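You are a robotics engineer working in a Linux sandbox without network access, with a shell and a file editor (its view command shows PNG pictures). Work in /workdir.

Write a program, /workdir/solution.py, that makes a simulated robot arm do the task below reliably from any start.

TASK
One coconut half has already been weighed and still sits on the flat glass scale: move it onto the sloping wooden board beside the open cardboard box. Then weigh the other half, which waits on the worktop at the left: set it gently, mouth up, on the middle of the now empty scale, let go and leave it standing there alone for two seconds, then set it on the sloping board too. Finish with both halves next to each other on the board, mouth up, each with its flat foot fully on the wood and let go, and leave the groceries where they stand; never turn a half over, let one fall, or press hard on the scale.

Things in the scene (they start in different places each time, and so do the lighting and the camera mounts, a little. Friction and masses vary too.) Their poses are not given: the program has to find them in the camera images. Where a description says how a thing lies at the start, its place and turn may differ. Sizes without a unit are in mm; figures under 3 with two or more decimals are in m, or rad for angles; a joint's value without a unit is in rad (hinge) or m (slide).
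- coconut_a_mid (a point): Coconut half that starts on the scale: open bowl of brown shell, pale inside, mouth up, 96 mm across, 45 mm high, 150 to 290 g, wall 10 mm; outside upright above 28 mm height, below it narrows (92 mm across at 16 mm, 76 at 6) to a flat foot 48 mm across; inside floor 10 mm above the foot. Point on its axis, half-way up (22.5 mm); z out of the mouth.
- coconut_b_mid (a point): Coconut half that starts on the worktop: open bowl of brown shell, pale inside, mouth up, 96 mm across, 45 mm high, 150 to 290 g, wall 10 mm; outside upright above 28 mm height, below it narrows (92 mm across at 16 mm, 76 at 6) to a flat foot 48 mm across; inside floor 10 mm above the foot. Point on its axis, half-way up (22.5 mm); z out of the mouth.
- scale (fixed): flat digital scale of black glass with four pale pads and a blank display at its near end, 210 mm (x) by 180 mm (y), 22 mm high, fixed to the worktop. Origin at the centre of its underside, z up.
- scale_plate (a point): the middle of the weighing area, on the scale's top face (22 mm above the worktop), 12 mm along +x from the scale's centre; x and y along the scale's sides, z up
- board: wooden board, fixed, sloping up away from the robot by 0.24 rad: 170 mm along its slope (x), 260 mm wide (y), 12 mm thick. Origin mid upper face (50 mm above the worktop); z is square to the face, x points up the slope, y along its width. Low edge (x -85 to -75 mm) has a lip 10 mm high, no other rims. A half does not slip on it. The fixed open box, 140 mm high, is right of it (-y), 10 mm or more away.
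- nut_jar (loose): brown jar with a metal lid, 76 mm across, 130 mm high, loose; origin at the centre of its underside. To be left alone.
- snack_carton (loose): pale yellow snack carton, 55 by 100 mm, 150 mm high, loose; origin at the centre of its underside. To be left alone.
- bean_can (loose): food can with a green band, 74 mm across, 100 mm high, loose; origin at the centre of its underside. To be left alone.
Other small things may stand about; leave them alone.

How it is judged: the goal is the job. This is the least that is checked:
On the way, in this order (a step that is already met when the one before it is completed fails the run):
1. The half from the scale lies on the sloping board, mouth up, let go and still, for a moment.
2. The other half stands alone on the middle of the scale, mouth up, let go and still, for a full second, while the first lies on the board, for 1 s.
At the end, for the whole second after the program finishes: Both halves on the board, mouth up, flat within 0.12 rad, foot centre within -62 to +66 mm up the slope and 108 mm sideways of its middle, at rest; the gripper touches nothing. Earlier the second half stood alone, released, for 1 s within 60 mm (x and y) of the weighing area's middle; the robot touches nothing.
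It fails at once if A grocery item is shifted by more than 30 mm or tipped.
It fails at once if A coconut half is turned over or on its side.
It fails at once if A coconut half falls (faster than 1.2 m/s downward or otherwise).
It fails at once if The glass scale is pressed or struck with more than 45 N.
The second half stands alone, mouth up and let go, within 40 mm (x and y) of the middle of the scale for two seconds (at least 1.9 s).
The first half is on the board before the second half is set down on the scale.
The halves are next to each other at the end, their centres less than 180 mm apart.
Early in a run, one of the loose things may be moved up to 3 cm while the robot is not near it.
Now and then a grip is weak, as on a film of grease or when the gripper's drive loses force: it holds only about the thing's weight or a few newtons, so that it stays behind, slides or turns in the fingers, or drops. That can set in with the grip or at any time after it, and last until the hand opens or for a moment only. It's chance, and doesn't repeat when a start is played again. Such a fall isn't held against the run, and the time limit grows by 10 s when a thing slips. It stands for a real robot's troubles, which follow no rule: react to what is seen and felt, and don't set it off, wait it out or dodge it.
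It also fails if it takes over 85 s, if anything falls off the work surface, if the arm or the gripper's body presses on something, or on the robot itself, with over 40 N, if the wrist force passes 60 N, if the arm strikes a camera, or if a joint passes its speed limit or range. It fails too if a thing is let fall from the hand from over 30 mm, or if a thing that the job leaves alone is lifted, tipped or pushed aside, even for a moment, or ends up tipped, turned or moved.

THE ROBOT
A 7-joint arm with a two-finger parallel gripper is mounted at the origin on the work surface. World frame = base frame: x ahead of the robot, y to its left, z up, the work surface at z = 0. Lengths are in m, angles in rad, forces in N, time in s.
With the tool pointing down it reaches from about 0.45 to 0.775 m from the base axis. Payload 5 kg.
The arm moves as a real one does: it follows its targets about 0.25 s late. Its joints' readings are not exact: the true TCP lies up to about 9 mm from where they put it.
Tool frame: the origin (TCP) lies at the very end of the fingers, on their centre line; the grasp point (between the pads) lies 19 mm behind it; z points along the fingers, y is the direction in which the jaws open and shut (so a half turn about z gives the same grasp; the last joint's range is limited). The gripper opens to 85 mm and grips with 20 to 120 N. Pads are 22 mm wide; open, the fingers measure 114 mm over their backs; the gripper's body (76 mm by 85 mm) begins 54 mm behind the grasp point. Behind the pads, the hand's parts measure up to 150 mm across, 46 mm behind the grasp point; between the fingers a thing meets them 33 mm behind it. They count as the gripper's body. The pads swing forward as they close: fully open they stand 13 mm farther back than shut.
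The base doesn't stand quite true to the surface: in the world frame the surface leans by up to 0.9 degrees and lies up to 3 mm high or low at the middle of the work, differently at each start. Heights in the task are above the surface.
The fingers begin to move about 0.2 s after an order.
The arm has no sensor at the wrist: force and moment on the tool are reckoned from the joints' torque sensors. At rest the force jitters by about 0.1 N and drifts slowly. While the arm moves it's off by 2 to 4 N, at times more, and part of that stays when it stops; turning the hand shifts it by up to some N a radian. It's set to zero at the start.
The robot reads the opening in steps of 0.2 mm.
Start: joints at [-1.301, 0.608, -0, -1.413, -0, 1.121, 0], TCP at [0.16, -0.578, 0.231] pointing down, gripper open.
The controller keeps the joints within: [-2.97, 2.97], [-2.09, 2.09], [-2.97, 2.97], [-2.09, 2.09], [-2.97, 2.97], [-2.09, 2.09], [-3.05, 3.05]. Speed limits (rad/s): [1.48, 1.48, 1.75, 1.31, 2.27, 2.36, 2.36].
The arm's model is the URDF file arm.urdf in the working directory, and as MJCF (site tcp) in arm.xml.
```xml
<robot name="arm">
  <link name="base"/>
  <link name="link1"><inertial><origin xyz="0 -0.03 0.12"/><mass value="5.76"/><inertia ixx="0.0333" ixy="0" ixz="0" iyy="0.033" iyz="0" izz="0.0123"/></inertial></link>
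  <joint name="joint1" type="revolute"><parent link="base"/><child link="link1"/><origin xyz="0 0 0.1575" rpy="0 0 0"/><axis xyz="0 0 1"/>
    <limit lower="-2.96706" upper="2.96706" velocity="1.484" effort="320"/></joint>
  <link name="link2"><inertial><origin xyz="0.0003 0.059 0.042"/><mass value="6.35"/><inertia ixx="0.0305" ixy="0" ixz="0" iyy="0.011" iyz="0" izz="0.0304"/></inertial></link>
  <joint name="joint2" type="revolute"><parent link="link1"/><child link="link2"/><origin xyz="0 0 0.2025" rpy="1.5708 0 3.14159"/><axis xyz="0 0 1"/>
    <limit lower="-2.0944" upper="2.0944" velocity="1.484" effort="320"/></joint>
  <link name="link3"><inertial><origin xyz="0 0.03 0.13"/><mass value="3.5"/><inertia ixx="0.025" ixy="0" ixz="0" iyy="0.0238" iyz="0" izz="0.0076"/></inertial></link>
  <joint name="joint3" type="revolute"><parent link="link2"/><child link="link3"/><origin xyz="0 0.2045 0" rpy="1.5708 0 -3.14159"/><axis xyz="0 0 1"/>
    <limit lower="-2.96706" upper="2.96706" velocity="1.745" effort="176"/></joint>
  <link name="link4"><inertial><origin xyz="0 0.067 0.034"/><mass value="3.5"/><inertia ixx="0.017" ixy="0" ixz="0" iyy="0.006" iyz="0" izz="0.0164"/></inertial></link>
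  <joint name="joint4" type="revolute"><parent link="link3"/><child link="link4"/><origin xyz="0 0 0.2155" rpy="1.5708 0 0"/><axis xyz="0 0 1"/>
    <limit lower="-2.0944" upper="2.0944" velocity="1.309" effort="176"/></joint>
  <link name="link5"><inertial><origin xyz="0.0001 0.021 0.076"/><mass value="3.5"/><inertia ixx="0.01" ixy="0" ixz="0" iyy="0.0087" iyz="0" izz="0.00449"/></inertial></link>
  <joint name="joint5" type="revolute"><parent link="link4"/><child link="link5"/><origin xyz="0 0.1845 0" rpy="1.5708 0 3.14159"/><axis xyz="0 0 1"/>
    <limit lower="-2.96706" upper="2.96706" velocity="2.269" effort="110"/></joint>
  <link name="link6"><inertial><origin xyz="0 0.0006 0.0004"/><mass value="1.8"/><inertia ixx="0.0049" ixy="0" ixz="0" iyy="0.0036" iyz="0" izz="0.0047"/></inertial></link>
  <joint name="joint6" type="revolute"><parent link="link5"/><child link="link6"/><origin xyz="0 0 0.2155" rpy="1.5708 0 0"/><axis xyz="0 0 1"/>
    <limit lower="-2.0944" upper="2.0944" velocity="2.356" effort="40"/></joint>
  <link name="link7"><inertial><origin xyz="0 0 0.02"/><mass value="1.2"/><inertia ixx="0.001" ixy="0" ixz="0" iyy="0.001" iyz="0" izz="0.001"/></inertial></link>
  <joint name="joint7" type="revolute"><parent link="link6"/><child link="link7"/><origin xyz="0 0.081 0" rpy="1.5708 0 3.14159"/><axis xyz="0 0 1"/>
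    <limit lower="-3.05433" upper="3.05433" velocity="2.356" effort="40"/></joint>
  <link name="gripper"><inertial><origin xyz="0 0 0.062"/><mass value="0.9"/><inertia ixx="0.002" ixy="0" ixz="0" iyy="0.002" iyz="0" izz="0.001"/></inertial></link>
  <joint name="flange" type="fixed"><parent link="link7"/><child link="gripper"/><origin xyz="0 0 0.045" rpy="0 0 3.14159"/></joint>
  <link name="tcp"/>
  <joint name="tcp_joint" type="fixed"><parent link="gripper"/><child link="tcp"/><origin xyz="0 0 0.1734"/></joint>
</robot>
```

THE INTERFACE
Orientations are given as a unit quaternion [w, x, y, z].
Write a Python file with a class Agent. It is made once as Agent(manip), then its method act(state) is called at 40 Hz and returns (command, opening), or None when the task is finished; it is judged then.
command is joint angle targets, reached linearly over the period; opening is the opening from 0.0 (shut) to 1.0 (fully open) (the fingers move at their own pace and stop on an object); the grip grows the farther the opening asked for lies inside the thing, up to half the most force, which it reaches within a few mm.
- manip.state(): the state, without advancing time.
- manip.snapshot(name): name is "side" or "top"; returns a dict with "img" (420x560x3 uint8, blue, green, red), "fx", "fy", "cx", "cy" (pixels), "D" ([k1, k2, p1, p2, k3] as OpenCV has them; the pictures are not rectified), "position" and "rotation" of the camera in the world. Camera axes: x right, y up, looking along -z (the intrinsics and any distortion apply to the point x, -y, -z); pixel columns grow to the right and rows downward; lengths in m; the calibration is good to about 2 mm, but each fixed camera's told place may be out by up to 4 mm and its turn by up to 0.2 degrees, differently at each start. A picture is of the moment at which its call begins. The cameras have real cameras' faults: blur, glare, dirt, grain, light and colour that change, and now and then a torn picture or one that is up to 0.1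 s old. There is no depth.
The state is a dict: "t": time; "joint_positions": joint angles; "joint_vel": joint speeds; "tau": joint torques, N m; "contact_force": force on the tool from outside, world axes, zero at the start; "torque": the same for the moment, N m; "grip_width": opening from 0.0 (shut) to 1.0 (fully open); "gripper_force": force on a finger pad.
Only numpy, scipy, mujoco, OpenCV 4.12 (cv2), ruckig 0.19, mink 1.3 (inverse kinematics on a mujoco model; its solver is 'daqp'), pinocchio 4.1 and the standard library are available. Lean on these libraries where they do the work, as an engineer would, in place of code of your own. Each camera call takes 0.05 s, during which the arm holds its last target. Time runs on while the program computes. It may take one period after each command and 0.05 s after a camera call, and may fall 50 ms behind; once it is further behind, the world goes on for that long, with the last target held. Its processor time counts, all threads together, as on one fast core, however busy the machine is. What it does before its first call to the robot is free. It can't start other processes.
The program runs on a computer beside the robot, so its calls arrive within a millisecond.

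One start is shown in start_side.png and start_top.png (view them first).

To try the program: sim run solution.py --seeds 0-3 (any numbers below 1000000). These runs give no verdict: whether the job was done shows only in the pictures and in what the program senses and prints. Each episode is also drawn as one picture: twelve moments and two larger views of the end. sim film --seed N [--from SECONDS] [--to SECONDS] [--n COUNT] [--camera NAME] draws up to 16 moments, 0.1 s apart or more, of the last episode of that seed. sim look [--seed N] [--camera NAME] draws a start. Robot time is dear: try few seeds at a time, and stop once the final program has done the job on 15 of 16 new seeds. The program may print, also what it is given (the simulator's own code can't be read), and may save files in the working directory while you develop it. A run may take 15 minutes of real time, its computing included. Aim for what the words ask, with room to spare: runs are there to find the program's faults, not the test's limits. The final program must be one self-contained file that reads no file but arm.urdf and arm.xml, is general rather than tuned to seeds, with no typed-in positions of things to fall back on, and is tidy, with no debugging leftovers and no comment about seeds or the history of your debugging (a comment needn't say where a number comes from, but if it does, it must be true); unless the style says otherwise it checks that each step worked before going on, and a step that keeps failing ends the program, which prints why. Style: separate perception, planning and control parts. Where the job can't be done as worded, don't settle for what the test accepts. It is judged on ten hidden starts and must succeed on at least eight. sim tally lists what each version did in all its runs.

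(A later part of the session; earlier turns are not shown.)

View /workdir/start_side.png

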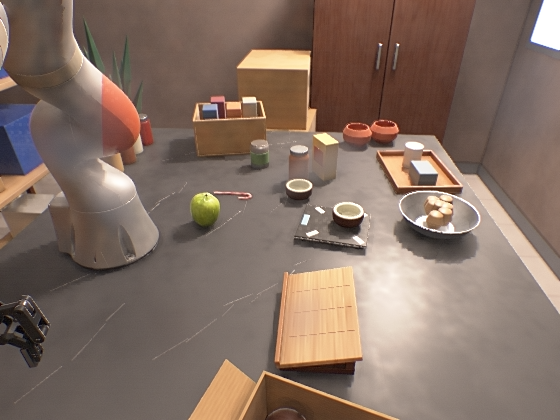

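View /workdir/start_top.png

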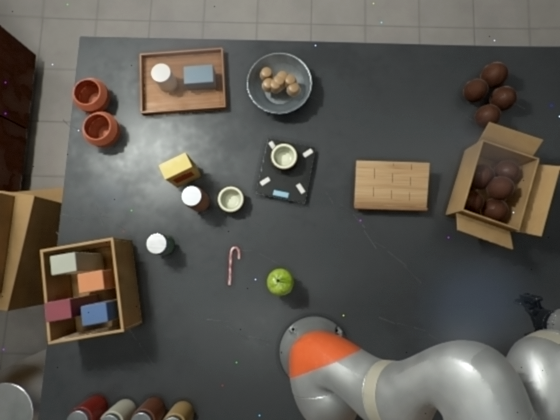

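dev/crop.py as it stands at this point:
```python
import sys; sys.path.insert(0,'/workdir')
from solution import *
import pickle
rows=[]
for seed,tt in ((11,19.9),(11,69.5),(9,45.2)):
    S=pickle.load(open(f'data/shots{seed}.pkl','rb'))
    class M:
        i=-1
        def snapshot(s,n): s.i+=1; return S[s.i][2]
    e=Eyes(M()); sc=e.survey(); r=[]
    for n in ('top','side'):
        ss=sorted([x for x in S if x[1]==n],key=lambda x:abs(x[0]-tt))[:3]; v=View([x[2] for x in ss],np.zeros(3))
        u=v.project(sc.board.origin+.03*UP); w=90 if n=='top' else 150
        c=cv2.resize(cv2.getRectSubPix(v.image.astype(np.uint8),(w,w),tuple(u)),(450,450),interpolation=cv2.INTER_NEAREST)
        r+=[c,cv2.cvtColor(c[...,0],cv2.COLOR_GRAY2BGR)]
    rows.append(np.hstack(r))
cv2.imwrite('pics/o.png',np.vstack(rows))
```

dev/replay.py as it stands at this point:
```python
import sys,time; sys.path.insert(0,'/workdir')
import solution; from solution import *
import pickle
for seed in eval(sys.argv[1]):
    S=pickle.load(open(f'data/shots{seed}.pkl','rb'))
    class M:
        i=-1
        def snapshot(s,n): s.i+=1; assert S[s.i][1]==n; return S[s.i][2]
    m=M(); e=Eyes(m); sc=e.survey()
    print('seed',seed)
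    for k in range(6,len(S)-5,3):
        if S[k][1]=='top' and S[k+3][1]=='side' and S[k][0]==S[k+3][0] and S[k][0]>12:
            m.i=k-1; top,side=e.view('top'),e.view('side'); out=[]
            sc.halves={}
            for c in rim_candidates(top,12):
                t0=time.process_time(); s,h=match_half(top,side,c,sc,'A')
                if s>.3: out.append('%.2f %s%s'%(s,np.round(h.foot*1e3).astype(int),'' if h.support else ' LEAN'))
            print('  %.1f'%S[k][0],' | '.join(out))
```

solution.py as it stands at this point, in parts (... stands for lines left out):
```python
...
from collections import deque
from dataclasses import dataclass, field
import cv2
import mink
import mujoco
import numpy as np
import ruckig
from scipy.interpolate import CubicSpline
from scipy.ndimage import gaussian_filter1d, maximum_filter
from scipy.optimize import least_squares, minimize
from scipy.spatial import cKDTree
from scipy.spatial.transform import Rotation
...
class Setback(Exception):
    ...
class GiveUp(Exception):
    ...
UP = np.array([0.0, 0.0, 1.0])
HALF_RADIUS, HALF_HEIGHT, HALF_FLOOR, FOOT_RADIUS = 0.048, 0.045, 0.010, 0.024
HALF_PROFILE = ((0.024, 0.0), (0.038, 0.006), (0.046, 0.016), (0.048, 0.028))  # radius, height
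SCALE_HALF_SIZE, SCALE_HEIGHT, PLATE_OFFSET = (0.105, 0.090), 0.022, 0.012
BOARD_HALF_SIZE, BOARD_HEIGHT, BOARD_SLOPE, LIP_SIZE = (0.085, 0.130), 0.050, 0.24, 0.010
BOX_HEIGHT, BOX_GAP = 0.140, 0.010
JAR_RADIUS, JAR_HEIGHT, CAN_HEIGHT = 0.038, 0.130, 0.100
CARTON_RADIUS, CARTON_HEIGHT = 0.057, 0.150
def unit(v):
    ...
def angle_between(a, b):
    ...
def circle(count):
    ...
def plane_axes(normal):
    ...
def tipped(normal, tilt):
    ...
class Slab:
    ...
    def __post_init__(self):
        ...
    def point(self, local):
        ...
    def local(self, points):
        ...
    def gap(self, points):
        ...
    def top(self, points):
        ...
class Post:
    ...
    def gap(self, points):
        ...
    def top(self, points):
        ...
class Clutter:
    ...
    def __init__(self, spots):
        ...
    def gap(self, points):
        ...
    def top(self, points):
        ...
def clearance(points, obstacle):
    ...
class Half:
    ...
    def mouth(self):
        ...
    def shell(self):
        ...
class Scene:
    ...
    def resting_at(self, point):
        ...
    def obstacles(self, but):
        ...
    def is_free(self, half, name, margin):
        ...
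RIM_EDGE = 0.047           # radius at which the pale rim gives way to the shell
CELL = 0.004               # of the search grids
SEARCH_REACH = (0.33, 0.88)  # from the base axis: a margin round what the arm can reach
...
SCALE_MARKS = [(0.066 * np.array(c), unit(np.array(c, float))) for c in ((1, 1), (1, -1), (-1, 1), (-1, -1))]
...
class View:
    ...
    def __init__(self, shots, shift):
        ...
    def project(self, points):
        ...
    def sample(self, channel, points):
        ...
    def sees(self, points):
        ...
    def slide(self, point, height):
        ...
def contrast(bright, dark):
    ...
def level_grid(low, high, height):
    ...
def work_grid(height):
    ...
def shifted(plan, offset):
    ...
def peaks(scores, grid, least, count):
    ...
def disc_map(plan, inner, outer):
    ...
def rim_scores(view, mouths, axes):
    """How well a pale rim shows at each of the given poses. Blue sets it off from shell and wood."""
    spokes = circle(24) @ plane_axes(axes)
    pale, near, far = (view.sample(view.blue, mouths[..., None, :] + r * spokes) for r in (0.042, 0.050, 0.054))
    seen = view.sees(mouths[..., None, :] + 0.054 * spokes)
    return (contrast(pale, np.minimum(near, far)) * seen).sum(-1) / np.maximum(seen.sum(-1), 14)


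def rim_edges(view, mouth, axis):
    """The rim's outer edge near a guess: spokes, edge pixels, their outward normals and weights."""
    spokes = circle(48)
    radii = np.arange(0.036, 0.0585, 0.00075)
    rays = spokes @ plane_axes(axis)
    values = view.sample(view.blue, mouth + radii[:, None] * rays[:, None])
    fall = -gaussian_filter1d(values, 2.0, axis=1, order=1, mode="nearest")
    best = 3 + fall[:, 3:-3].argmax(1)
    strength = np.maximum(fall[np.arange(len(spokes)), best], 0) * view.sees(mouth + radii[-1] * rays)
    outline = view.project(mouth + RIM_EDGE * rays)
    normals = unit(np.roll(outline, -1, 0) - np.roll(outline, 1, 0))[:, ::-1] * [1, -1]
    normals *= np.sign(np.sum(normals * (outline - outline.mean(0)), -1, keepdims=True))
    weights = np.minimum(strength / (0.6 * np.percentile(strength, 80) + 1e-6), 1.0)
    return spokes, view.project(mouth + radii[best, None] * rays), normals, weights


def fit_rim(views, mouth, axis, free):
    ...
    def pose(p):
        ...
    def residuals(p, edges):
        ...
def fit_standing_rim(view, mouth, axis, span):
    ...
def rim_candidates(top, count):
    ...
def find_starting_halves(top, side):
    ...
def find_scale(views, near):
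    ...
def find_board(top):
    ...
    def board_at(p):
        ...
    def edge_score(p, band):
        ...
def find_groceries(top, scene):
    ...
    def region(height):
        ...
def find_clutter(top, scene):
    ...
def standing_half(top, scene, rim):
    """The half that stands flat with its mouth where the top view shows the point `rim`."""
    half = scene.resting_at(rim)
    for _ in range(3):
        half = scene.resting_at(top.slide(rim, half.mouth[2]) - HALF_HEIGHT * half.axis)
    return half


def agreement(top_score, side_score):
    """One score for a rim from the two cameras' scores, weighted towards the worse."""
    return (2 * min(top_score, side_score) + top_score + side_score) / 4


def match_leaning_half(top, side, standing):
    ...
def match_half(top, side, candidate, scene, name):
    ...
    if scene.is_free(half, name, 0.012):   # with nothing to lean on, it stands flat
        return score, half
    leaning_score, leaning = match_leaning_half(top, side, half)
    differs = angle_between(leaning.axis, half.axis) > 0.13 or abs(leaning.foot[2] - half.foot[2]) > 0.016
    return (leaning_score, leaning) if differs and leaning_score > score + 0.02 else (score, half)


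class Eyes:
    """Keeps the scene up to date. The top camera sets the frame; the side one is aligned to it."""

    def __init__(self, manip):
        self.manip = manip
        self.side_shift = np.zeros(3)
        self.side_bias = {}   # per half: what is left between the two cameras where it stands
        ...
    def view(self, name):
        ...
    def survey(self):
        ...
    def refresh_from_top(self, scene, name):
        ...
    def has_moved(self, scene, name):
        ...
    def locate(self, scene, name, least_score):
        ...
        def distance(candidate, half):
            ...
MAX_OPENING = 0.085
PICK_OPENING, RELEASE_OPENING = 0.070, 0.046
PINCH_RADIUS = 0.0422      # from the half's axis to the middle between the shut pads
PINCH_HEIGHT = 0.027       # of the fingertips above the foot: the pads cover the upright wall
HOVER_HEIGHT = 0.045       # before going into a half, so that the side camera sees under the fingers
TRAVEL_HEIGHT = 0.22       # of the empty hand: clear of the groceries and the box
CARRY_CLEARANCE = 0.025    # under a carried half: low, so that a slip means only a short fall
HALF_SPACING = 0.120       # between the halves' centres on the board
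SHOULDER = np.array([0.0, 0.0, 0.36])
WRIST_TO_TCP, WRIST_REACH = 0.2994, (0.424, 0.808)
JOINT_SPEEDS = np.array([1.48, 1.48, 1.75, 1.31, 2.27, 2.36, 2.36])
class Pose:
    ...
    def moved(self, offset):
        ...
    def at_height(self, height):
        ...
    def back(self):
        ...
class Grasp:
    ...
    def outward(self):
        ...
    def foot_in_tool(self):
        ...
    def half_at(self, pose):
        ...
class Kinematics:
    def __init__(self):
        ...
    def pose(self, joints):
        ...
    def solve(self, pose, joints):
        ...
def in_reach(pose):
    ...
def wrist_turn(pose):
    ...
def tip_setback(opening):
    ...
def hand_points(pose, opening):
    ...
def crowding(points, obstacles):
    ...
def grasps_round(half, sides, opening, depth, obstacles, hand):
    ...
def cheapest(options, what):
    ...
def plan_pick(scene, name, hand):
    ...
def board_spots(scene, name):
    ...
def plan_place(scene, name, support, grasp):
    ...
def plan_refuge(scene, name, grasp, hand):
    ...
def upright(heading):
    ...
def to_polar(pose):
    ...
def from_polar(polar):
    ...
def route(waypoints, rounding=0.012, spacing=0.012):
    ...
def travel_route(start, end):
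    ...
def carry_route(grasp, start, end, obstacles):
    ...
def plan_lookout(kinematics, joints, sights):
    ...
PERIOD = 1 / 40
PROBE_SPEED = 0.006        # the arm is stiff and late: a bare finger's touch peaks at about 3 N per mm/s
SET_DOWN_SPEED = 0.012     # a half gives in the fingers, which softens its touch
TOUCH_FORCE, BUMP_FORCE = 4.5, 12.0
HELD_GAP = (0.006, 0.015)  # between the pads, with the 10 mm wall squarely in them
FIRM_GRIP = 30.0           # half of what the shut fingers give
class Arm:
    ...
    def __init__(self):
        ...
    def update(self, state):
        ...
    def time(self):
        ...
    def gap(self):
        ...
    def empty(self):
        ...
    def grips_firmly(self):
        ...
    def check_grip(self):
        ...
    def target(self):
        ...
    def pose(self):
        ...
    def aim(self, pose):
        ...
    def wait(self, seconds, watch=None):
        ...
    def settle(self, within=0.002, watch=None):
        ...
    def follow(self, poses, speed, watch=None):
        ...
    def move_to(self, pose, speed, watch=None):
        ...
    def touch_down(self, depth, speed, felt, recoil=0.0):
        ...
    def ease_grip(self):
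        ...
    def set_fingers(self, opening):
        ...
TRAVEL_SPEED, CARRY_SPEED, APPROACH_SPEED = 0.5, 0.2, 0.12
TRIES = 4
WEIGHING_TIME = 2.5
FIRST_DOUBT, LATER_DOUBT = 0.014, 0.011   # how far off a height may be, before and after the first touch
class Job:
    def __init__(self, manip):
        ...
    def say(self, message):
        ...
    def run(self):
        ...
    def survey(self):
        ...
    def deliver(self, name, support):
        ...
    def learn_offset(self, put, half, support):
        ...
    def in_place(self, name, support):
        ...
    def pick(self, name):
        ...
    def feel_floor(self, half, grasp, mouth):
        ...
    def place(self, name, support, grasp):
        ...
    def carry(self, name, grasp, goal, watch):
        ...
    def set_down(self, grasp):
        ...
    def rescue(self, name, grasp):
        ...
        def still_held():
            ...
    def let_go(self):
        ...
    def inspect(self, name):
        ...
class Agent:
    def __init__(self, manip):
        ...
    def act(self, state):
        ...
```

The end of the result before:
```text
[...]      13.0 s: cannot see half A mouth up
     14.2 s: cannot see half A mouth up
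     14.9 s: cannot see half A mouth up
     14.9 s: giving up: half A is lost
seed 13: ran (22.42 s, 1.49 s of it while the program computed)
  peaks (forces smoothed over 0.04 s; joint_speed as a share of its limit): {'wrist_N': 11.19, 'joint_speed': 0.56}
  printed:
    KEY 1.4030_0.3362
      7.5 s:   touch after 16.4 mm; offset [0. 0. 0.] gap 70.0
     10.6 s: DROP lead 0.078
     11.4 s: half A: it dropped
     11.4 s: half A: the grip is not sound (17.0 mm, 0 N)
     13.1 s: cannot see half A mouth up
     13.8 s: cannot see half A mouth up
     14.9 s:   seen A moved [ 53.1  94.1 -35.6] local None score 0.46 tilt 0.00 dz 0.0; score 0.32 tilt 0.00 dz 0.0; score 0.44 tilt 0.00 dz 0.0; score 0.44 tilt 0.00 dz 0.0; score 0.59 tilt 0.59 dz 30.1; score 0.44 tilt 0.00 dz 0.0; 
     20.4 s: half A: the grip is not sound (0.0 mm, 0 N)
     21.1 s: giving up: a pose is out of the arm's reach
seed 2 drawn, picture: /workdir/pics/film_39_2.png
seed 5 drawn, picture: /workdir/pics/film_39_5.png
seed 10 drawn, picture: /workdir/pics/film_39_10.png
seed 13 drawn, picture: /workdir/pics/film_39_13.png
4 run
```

```bash
cd /workdir; cat > dev/crop.py <<'E'
import sys; sys.path.insert(0,'/workdir')
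from solution import *
import pickle
rows=[]
for seed,tt in eval(sys.argv[1]):
    S=pickle.load(open(f'data/shots{seed}.pkl','rb'))
    class M:
        i=-1
        def snapshot(s,n): s.i+=1; return S[s.i][2]
    e=Eyes(M()); sc=e.survey(); r=[]
    for n in ('top','side'):
        ss=sorted([x for x in S if x[1]==n],key=lambda x:abs(x[0]-tt))[:3]; v=View([x[2] for x in ss],np.zeros(3))
        u=v.project((sc.board.origin+sc.scale.origin)/2+[0,.1,0]); w=230 if n=='top' else 230
        r+=[cv2.resize(cv2.getRectSubPix(ss[0][2]['img'],(w,w*2//3),tuple(u)),(w*2,w*4//3),interpolation=cv2.INTER_CUBIC)]
    rows.append(np.hstack(r))
if len(rows)%2: rows.append(rows[0]*0)
cv2.imwrite('pics/o.png',np.vstack([np.hstack(rows[i:i+2]) for i in range(0,len(rows),2)]))
E
python dev/crop.py "(5,13.4),(10,13),(13,13.1),(2,30.7),(2,58),(2,59.5)"; sim film --seed 10 --from 10.6 --to 12.1 --n 16 --camera side
```

View /workdir/pics/o.png

```text
picture: /workdir/pics/part_2_10.png
```

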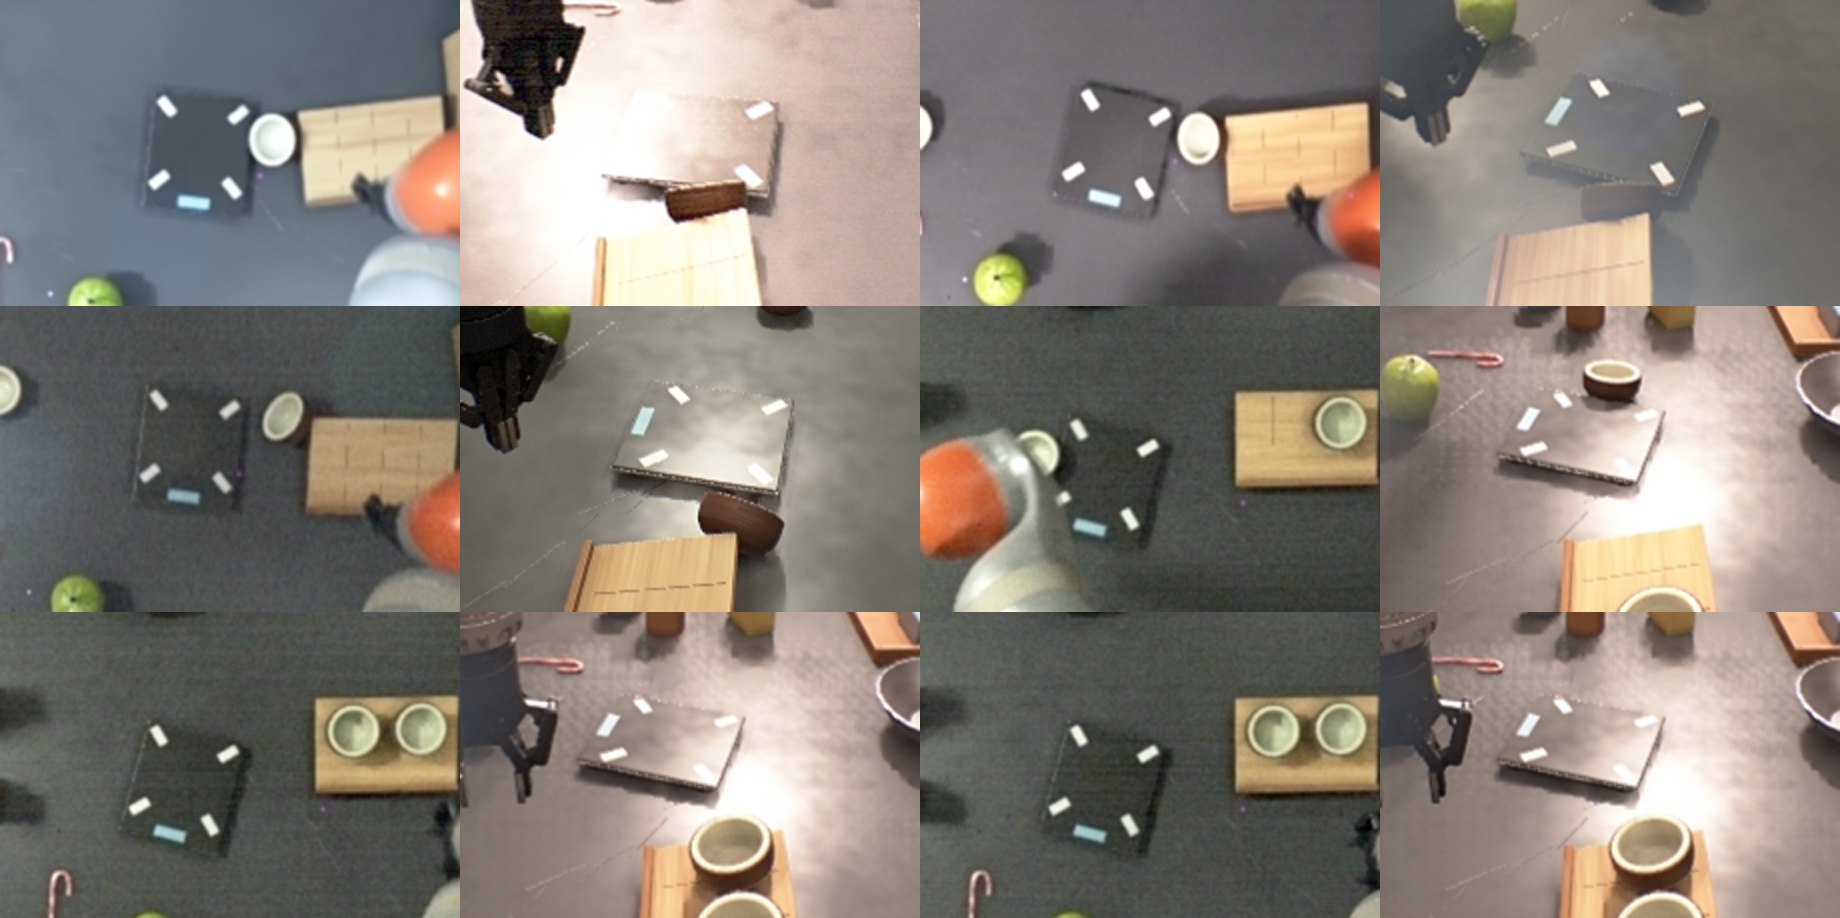

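```bash
cd /workdir; python - <<'E'
s=open('solution.py').read()
def rep(a,b):
    global s
    assert s.count(a)==1,a
    s=s.replace(a,b)
def between(a,b,new):
    global s
    i=s.index(a); j=s.index(b,i); s=s[:i]+new+s[j:]
rep('''def rim_edges(''','''def wall_scores(view, mouths, axes):
    """How well the brown wall shows under the rim's near edge. It does even if the mouth faces away."""
    redness = (view.red - view.green) / (view.red + view.green + 20)
    spokes = circle(24) @ plane_axes(axes)
    edge, up = mouths[..., None, :] + HALF_RADIUS * spokes, axes[..., None, :]
    wall = np.minimum(view.sample(redness, edge - 0.005 * up), view.sample(redness, edge - 0.014 * up))
    above = view.sample(redness, edge + 0.003 * up - 0.004 * spokes)
    sight = view.position - edge
    facing = np.sum(spokes * unit(sight - up * np.sum(sight * up, -1, keepdims=True)), -1) > 0.3
    return (np.tanh((wall - above) / 0.04) * facing * view.sees(edge)).sum(-1) / facing.sum(-1)


def rim_edges(''')
between("def agreement(","class Eyes",'''def agreement(*scores):
    """One score from the cameras' scores, weighted towards the best: glare may blind either of them."""
    return 0.6 * max(scores) + 0.4 * min(scores)


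def match_leaning_half(top, side, standing):
    """Score and pose of a half near `standing`: the top view gives its tilt, the side view its height."""
    tilts = np.vstack([size * circle(16) for size in np.arange(0.15, 1.0, 0.15)])
    steps = np.arange(-0.012, 0.0121, 0.003)
    mouths = standing.mouth + np.stack(np.meshgrid(steps, steps, [0.0]), -1).reshape(-1, 3)
    axes = tipped(UP, tilts)
    top_scores = rim_scores(top, mouths[:, None], axes[None])
    ranked = np.argsort(-top_scores.max(0))[:24]
    rays = np.array([top.slide(mouths[top_scores[:, i].argmax()], np.arange(0.034, 0.125, 0.003)) for i in ranked])
    side_scores = wall_scores(side, rays, np.broadcast_to(axes[ranked, None], rays.shape))
    best, height = np.unravel_index((side_scores + top_scores.max(0)[ranked, None]).argmax(), side_scores.shape)
    mouth, axis = fit_rim([top], rays[best, height], axes[ranked[best]], (0.005, 0.005, 0, 0.05, 0.05))
    score = agreement(rim_scores(top, mouth[None], axis)[0], side_scores[best, height])
    return score, Half(mouth - HALF_HEIGHT * axis, axis)


def match_half(top, side, candidate, scene, name):
    """Score and pose of the half `name` at a rim `candidate` of the top view."""
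    half = standing_half(top, scene, candidate)
    mouth, top_score = fit_standing_rim(top, half.mouth, half.axis, 0.006)
    half = standing_half(top, scene, mouth)
    if not side.sees(half.mouth):
        return top_score, half
    mouth, side_score = fit_standing_rim(side, half.mouth, half.axis, 0.018)
    score = agreement(top_score, max(side_score, wall_scores(side, mouth[None], half.axis[None])[0]))
    if score > 0.93 or scene.is_free(half, name, 0.012):   # with nothing to lean on, it stands flat
        return score, half
    leaning_score, leaning = match_leaning_half(top, side, half)
    if leaning_score > score and angle_between(leaning.axis, half.axis) > 0.2:
        return leaning_score, leaning
    return score, half


''')
rep("return (contrast(pale, np.minimum(near, far)) * seen)","evidence = np.maximum(contrast(pale, np.minimum(near, far)), -0.2)   # glare behind it disproves little\n    return (evidence * seen)")
open('solution.py','w').write(s)
E
cat > dev/replay.py <<'E'
import sys,time; sys.path.insert(0,'/workdir')
import solution; from solution import *
import pickle
tiles=[]
for seed in eval(sys.argv[1]):
    S=pickle.load(open(f'data/shots{seed}.pkl','rb'))
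    class M:
        i=-1
        def snapshot(s,n): s.i+=1; assert S[s.i][1]==n; return S[s.i][2]
    m=M(); e=Eyes(m); sc=e.survey()
    print('seed',seed)
    for k in range(6,len(S)-5,3):
        if S[k][1]=='top' and S[k+3][1]=='side' and S[k][0]==S[k+3][0] and S[k][0]>12:
            m.i=k-1; top,side=e.view('top'),e.view('side'); out=[]
            sc.halves={}
            for c in [c for c in rim_candidates(top,40) if c[0]>.38 and -.56<c[1]<.5][:8]:
                t0=time.process_time(); s,h=match_half(top,side,c,sc,'A'); dt=time.process_time()-t0
                if s>.55: out.append('%.2f %s%s'%(s,np.round(h.foot*1e3).astype(int),'' if h.support else ' LEAN%s'%h.axis.round(2)))
                if s>.7 and not h.support:
                    for v,im in ((top,S[k][2]['img']),(side,S[k+3][2]['img'])):
                        u=v.project(h.mouth); t=cv2.resize(cv2.getRectSubPix(im,(75,75),tuple(u)),None,fx=4,fy=4,interpolation=cv2.INTER_CUBIC)
                        for P,col in ((h.mouth+.048*circle(30)@plane_axes(h.axis),(0,0,255)),(h.shell[:24],(255,0,0))): cv2.polylines(t,[np.rint((v.project(P)-u)*4+150).astype(np.int32)],True,col)
                        cv2.putText(t,'%d %.2f'%(seed,s),(5,20),0,.7,(0,255,0),2); tiles.append(t)
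            print('  %.1f'%S[k][0],' | '.join(out))
while len(tiles)%6: tiles.append(tiles[0]*0)
if tiles: cv2.imwrite('pics/o.png',np.vstack([np.hstack(tiles[i:i+6]) for i in range(0,len(tiles),6)]))
E
python dev/replay.py 5,10,13,2,11,9,3,4
```

View /workdir/pics/o.png

```text
seed 5
  13.4 1.00 [419 394   0] | 0.97 [ 527 -220   25] LEAN[-0.14  0.67  0.73] | 0.61 [ 465 -281   44] | 0.55 [ 547 -433   61] | 0.59 [ 434 -541    0] | 0.70 [548 444  67] LEAN[0.25 0.42 0.87] | 0.56 [ 681 -561    0] | 0.60 [643 422  82] LEAN[0.24 0.43 0.87]
  14.5 1.00 [419 394   0] | 0.98 [ 527 -220   25] LEAN[-0.14  0.67  0.73] | 0.57 [ 466 -278   45] | 0.70 [548 444  67] LEAN[0.24 0.42 0.88] | 0.56 [ 680 -560    0] | 0.59 [645 421  81] LEAN[0.2  0.43 0.88]
  15.7 1.00 [419 394   0] | 0.99 [ 527 -220   25] LEAN[-0.15  0.67  0.73] | 0.59 [ 466 -278   45] | 0.70 [548 444  67] LEAN[0.25 0.41 0.88] | 0.57 [ 681 -561    0]
seed 10
  13.0 1.00 [507 304   0] | 0.76 [ 503 -254   36] LEAN[-0.11  0.77  0.63]
  14.2 1.00 [507 304   0] | 0.55 [540 431  66] LEAN[-0.14  0.25  0.96] | 0.76 [ 503 -254   36] LEAN[-0.11  0.77  0.62]
  14.9 1.00 [507 304   0] | 0.58 [538 431  66] LEAN[-0.07  0.27  0.96] | 0.77 [ 503 -205   14] LEAN[-0.09 -0.39  0.92]
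seed 13
  13.1 1.00 [622 272   0] | 0.95 [ 554 -280   31] LEAN[0.28 0.79 0.54] | 0.72 [556 463  66] LEAN[-0.08  0.43  0.9 ] | 0.67 [ 440 -354   50] LEAN[-0.02  0.82  0.57]
  13.8 1.00 [622 272   0] | 0.97 [ 554 -280   31] LEAN[0.28 0.79 0.54] | 0.62 [ 512 -351   58] LEAN[0.01 0.69 0.73] | 0.67 [ 439 -353   48] LEAN[-0.02  0.78  0.63] | 0.58 [ 464 -227    0]
  14.9 1.00 [622 272   0] | 0.96 [ 554 -280   30] LEAN[0.28 0.79 0.54] | 0.57 [ 514 -355   57] LEAN[0.01 0.78 0.63] | 0.67 [ 437 -349   53] LEAN[0.   0.71 0.71] | 0.59 [ 489 -225    0]
seed 2
  19.0 1.00 [511 340   0] | 0.99 [ 628 -340   57] | 0.58 [569 399   0] | 0.62 [ 460 -558    0] | 0.58 [ 532 -204   54] LEAN[0.27 0.1  0.96]
  30.7 1.00 [ 628 -341   57] | 0.91 [561 201   0] | 0.58 [556 263   0] | 0.60 [479 430  80] LEAN[-0.17  0.17  0.97] | 0.60 [ 556 -198   40]
  31.8 1.00 [560 202   0] | 1.00 [ 628 -340   57] | 0.58 [ 559 -200   41] | 0.58 [530 428  83] LEAN[0.06 0.62 0.78] | 0.55 [ 562 -555    0] | 0.60 [ 652 -443   29] LEAN[-0.27  0.64  0.72]
  45.6 1.00 [534  71  22] | 1.00 [ 628 -341   57] | 0.66 [553 270   0] | 0.60 [ 557 -198   41]
  58.0 0.99 [ 622 -221   56] | 1.00 [ 628 -340   57] | 0.58 [ 455 -554    0] | 0.66 [ 560 -201   41] | 0.56 [571 401   0] | 0.56 [ 469 -492    0]
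  58.7 0.99 [ 622 -221   56] | 1.00 [ 628 -340   57] | 0.59 [ 438 -560    0] | 0.55 [569 400   0] | 0.66 [ 560 -201   41]
  59.5 0.99 [ 622 -221   56] | 1.00 [ 628 -340   57] | 0.60 [ 436 -562    0] | 0.58 [ 585 -386  -11] LEAN[-0.06  0.14  0.99] | 0.67 [ 560 -201   41] | 0.56 [571 400   0]
  60.3 0.99 [ 622 -221   56] | 1.00 [ 628 -340   57] | 0.59 [ 441 -566    0] | 0.64 [ 544 -165   66] LEAN[ 0.   -0.46  0.89] | 0.56 [570 400   0]
seed 11
  19.9 1.00 [599 259   0] | 0.94 [ 480 -502   51] | 0.55 [649 430  83] LEAN[-0.55  0.3   0.78] | 0.76 [ 442 -407   43] | 0.75 [ 592 -329   -4] LEAN[-0.05 -0.55  0.84] | 0.84 [498 401  67] LEAN[-0.63  0.23  0.74] | 0.64 [ 520 -508   60]
  30.1 1.00 [599 259   0] | 0.85 [ 473 -507   49] | 0.84 [498 400  75] LEAN[-0.64  0.18  0.75] | 0.64 [ 444 -400   44]
  40.2 1.00 [599 259   0] | 0.95 [ 474 -502   49] | 0.65 [ 451 -379   46] | 0.80 [499 401  70] LEAN[-0.65  0.2   0.73] | 0.72 [ 590 -327    1] LEAN[-0.23 -0.63  0.74]
  55.7 1.00 [477  95  22] | 0.92 [ 469 -508   48] | 0.66 [493 293  96] LEAN[-0.59  0.52  0.62] | 0.74 [ 443 -401   44] | 0.55 [ 540 -359    3] LEAN[-0.61 -0.25  0.75]
  69.0 0.96 [ 474 -502   49] | 0.95 [ 473 -384   51] | 0.74 [495 396  90] LEAN[-0.64  0.19  0.75] | 0.59 [ 511 -393   61]
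  69.6 0.98 [ 474 -384   52] | 0.97 [ 475 -502   50] | 0.73 [496 397  88] LEAN[-0.64  0.21  0.74] | 0.60 [ 511 -393   60] | 0.67 [ 522 -510   61]
seed 9
  17.5 1.00 [501 297   0] | 0.99 [ 426 -301   56] | 0.63 [ 698 -525    0]
  33.2 0.96 [484 108  22] | 0.98 [ 426 -301   56] | 0.61 [472 325   0] | 0.55 [ 393 -318   48] | 0.72 [506 456  71] LEAN[0.29 0.29 0.91] | 0.63 [ 698 -527    0]
  44.8 0.99 [ 426 -301   56] | 0.97 [ 431 -184   60] | 0.66 [649 466  65] LEAN[0.42 0.03 0.91] | 0.59 [ 699 -528    0]
  45.3 0.99 [ 426 -301   56] | 0.97 [ 431 -184   60] | 0.71 [498 459  83] LEAN[0.39 0.1  0.92] | 0.65 [ 701 -521    0]
seed 3
  12.2 1.00 [659 211   0] | 1.00 [495  59  22] | 0.70 [529 301  84] LEAN[-0.59  0.5   0.63] | 0.80 [560 410  60] LEAN[-0.07  0.47  0.88] | 0.63 [ 559 -358   43] | 0.60 [ 538 -204   43] | 0.87 [465  65  22] | 0.62 [ 401 -568    0]
  21.6 1.00 [518  37  22] | 1.00 [659 211   0] | 0.70 [513 349   0] | 0.78 [558 408  61] LEAN[-0.01  0.49  0.87] | 0.63 [ 559 -358   43] | 0.61 [ 538 -203   43] | 0.62 [ 401 -567    0] | 0.59 [ 546 -267   43]
  33.9 1.00 [659 211   0] | 1.00 [ 610 -337   56] | 0.77 [567 414  60] LEAN[-0.25  0.38  0.89] | 0.65 [ 449 -555    0] | 0.69 [ 456 -384   18] LEAN[-0.12 -0.3   0.95] | 0.61 [ 558 -359   42] | 0.66 [ 545 -264   42] | 0.61 [ 538 -205   43]
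  49.0 1.00 [602  94  22] | 1.00 [ 610 -337   56] | 0.75 [545 400  81] LEAN[-0.34  0.45  0.83] | 0.75 [565 417  43] LEAN[-0.08  0.6   0.79] | 0.60 [ 556 -360   42] | 0.65 [ 545 -266   42] | 0.61 [ 537 -203   43]
  59.5 1.00 [547  37  22] | 1.00 [ 610 -337   56] | 0.57 [581 204   0] | 0.78 [565 412  73] LEAN[-0.3   0.37  0.88] | 0.62 [512 325  62] LEAN[-0.14  0.63  0.77] | 0.61 [ 556 -368   42] | 0.66 [ 545 -265   42] | 0.61 [ 538 -202   43]
  71.2 1.00 [ 589 -220   55] | 1.00 [ 610 -337   56] | 0.68 [ 438 -388    0] | 0.64 [ 556 -360   42] | 0.77 [559 408  60] LEAN[-0.05  0.44  0.9 ] | 0.66 [ 448 -554    0] | 0.81 [ 453 -500   74] LEAN[0.26 0.77 0.59] | 0.61 [ 533 -287   54] LEAN[0.01 0.87 0.49]
  71.7 1.00 [ 589 -220   55] | 1.00 [ 610 -337   56] | 0.77 [559 408  60] LEAN[-0.05  0.44  0.89] | 0.65 [ 558 -358   43] | 0.71 [ 447 -405    0] LEAN[-0.    0.3   0.95] | 0.65 [ 436 -563    0] | 0.58 [ 531 -281   50] LEAN[0.04 0.82 0.58]
seed 4
  15.6 1.00 [587 230   0] | 1.00 [ 548 -305   52] | 0.66 [ 435 -551    0] | 0.55 [ 511 -182   84] LEAN[-0.3   0.72  0.63] | 0.81 [518 457  79] LEAN[-0.64  0.23  0.73] | 0.62 [ 514 -440    0]
  28.4 1.00 [602 170   0] | 1.00 [ 549 -305   52] | 0.60 [584 -30  22] | 0.65 [ 576 -324   59] | 0.80 [518 457  79] LEAN[-0.65  0.23  0.73] | 0.57 [ 504 -244   41]
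  41.6 1.00 [613  -5  22] | 1.00 [ 549 -305   52] | 0.60 [560 103   0] | 0.65 [598 137 -10] LEAN[ 0.21 -0.09  0.97] | 0.87 [ 576 -324   59] | 0.55 [ 516 -189   48] LEAN[-0.3   0.72  0.63] | 0.78 [518 456  82] LEAN[-0.65  0.23  0.73]
  55.8 1.00 [ 554 -186   52] | 1.00 [ 548 -305   52] | 0.64 [ 431 -550    0] | 0.66 [ 580 -207   59] | 0.64 [ 582 -170   59] | 0.76 [518 456  82] LEAN[-0.65  0.22  0.73] | 0.61 [647 462  76] LEAN[0.15 0.35 0.92]
/workdir/solution.py:296: RuntimeWarning: invalid value encountered in divide
  return (np.tanh((wall - above) / 0.04) * facing * view.sees(edge)).sum(-1) / facing.sum(-1)
```

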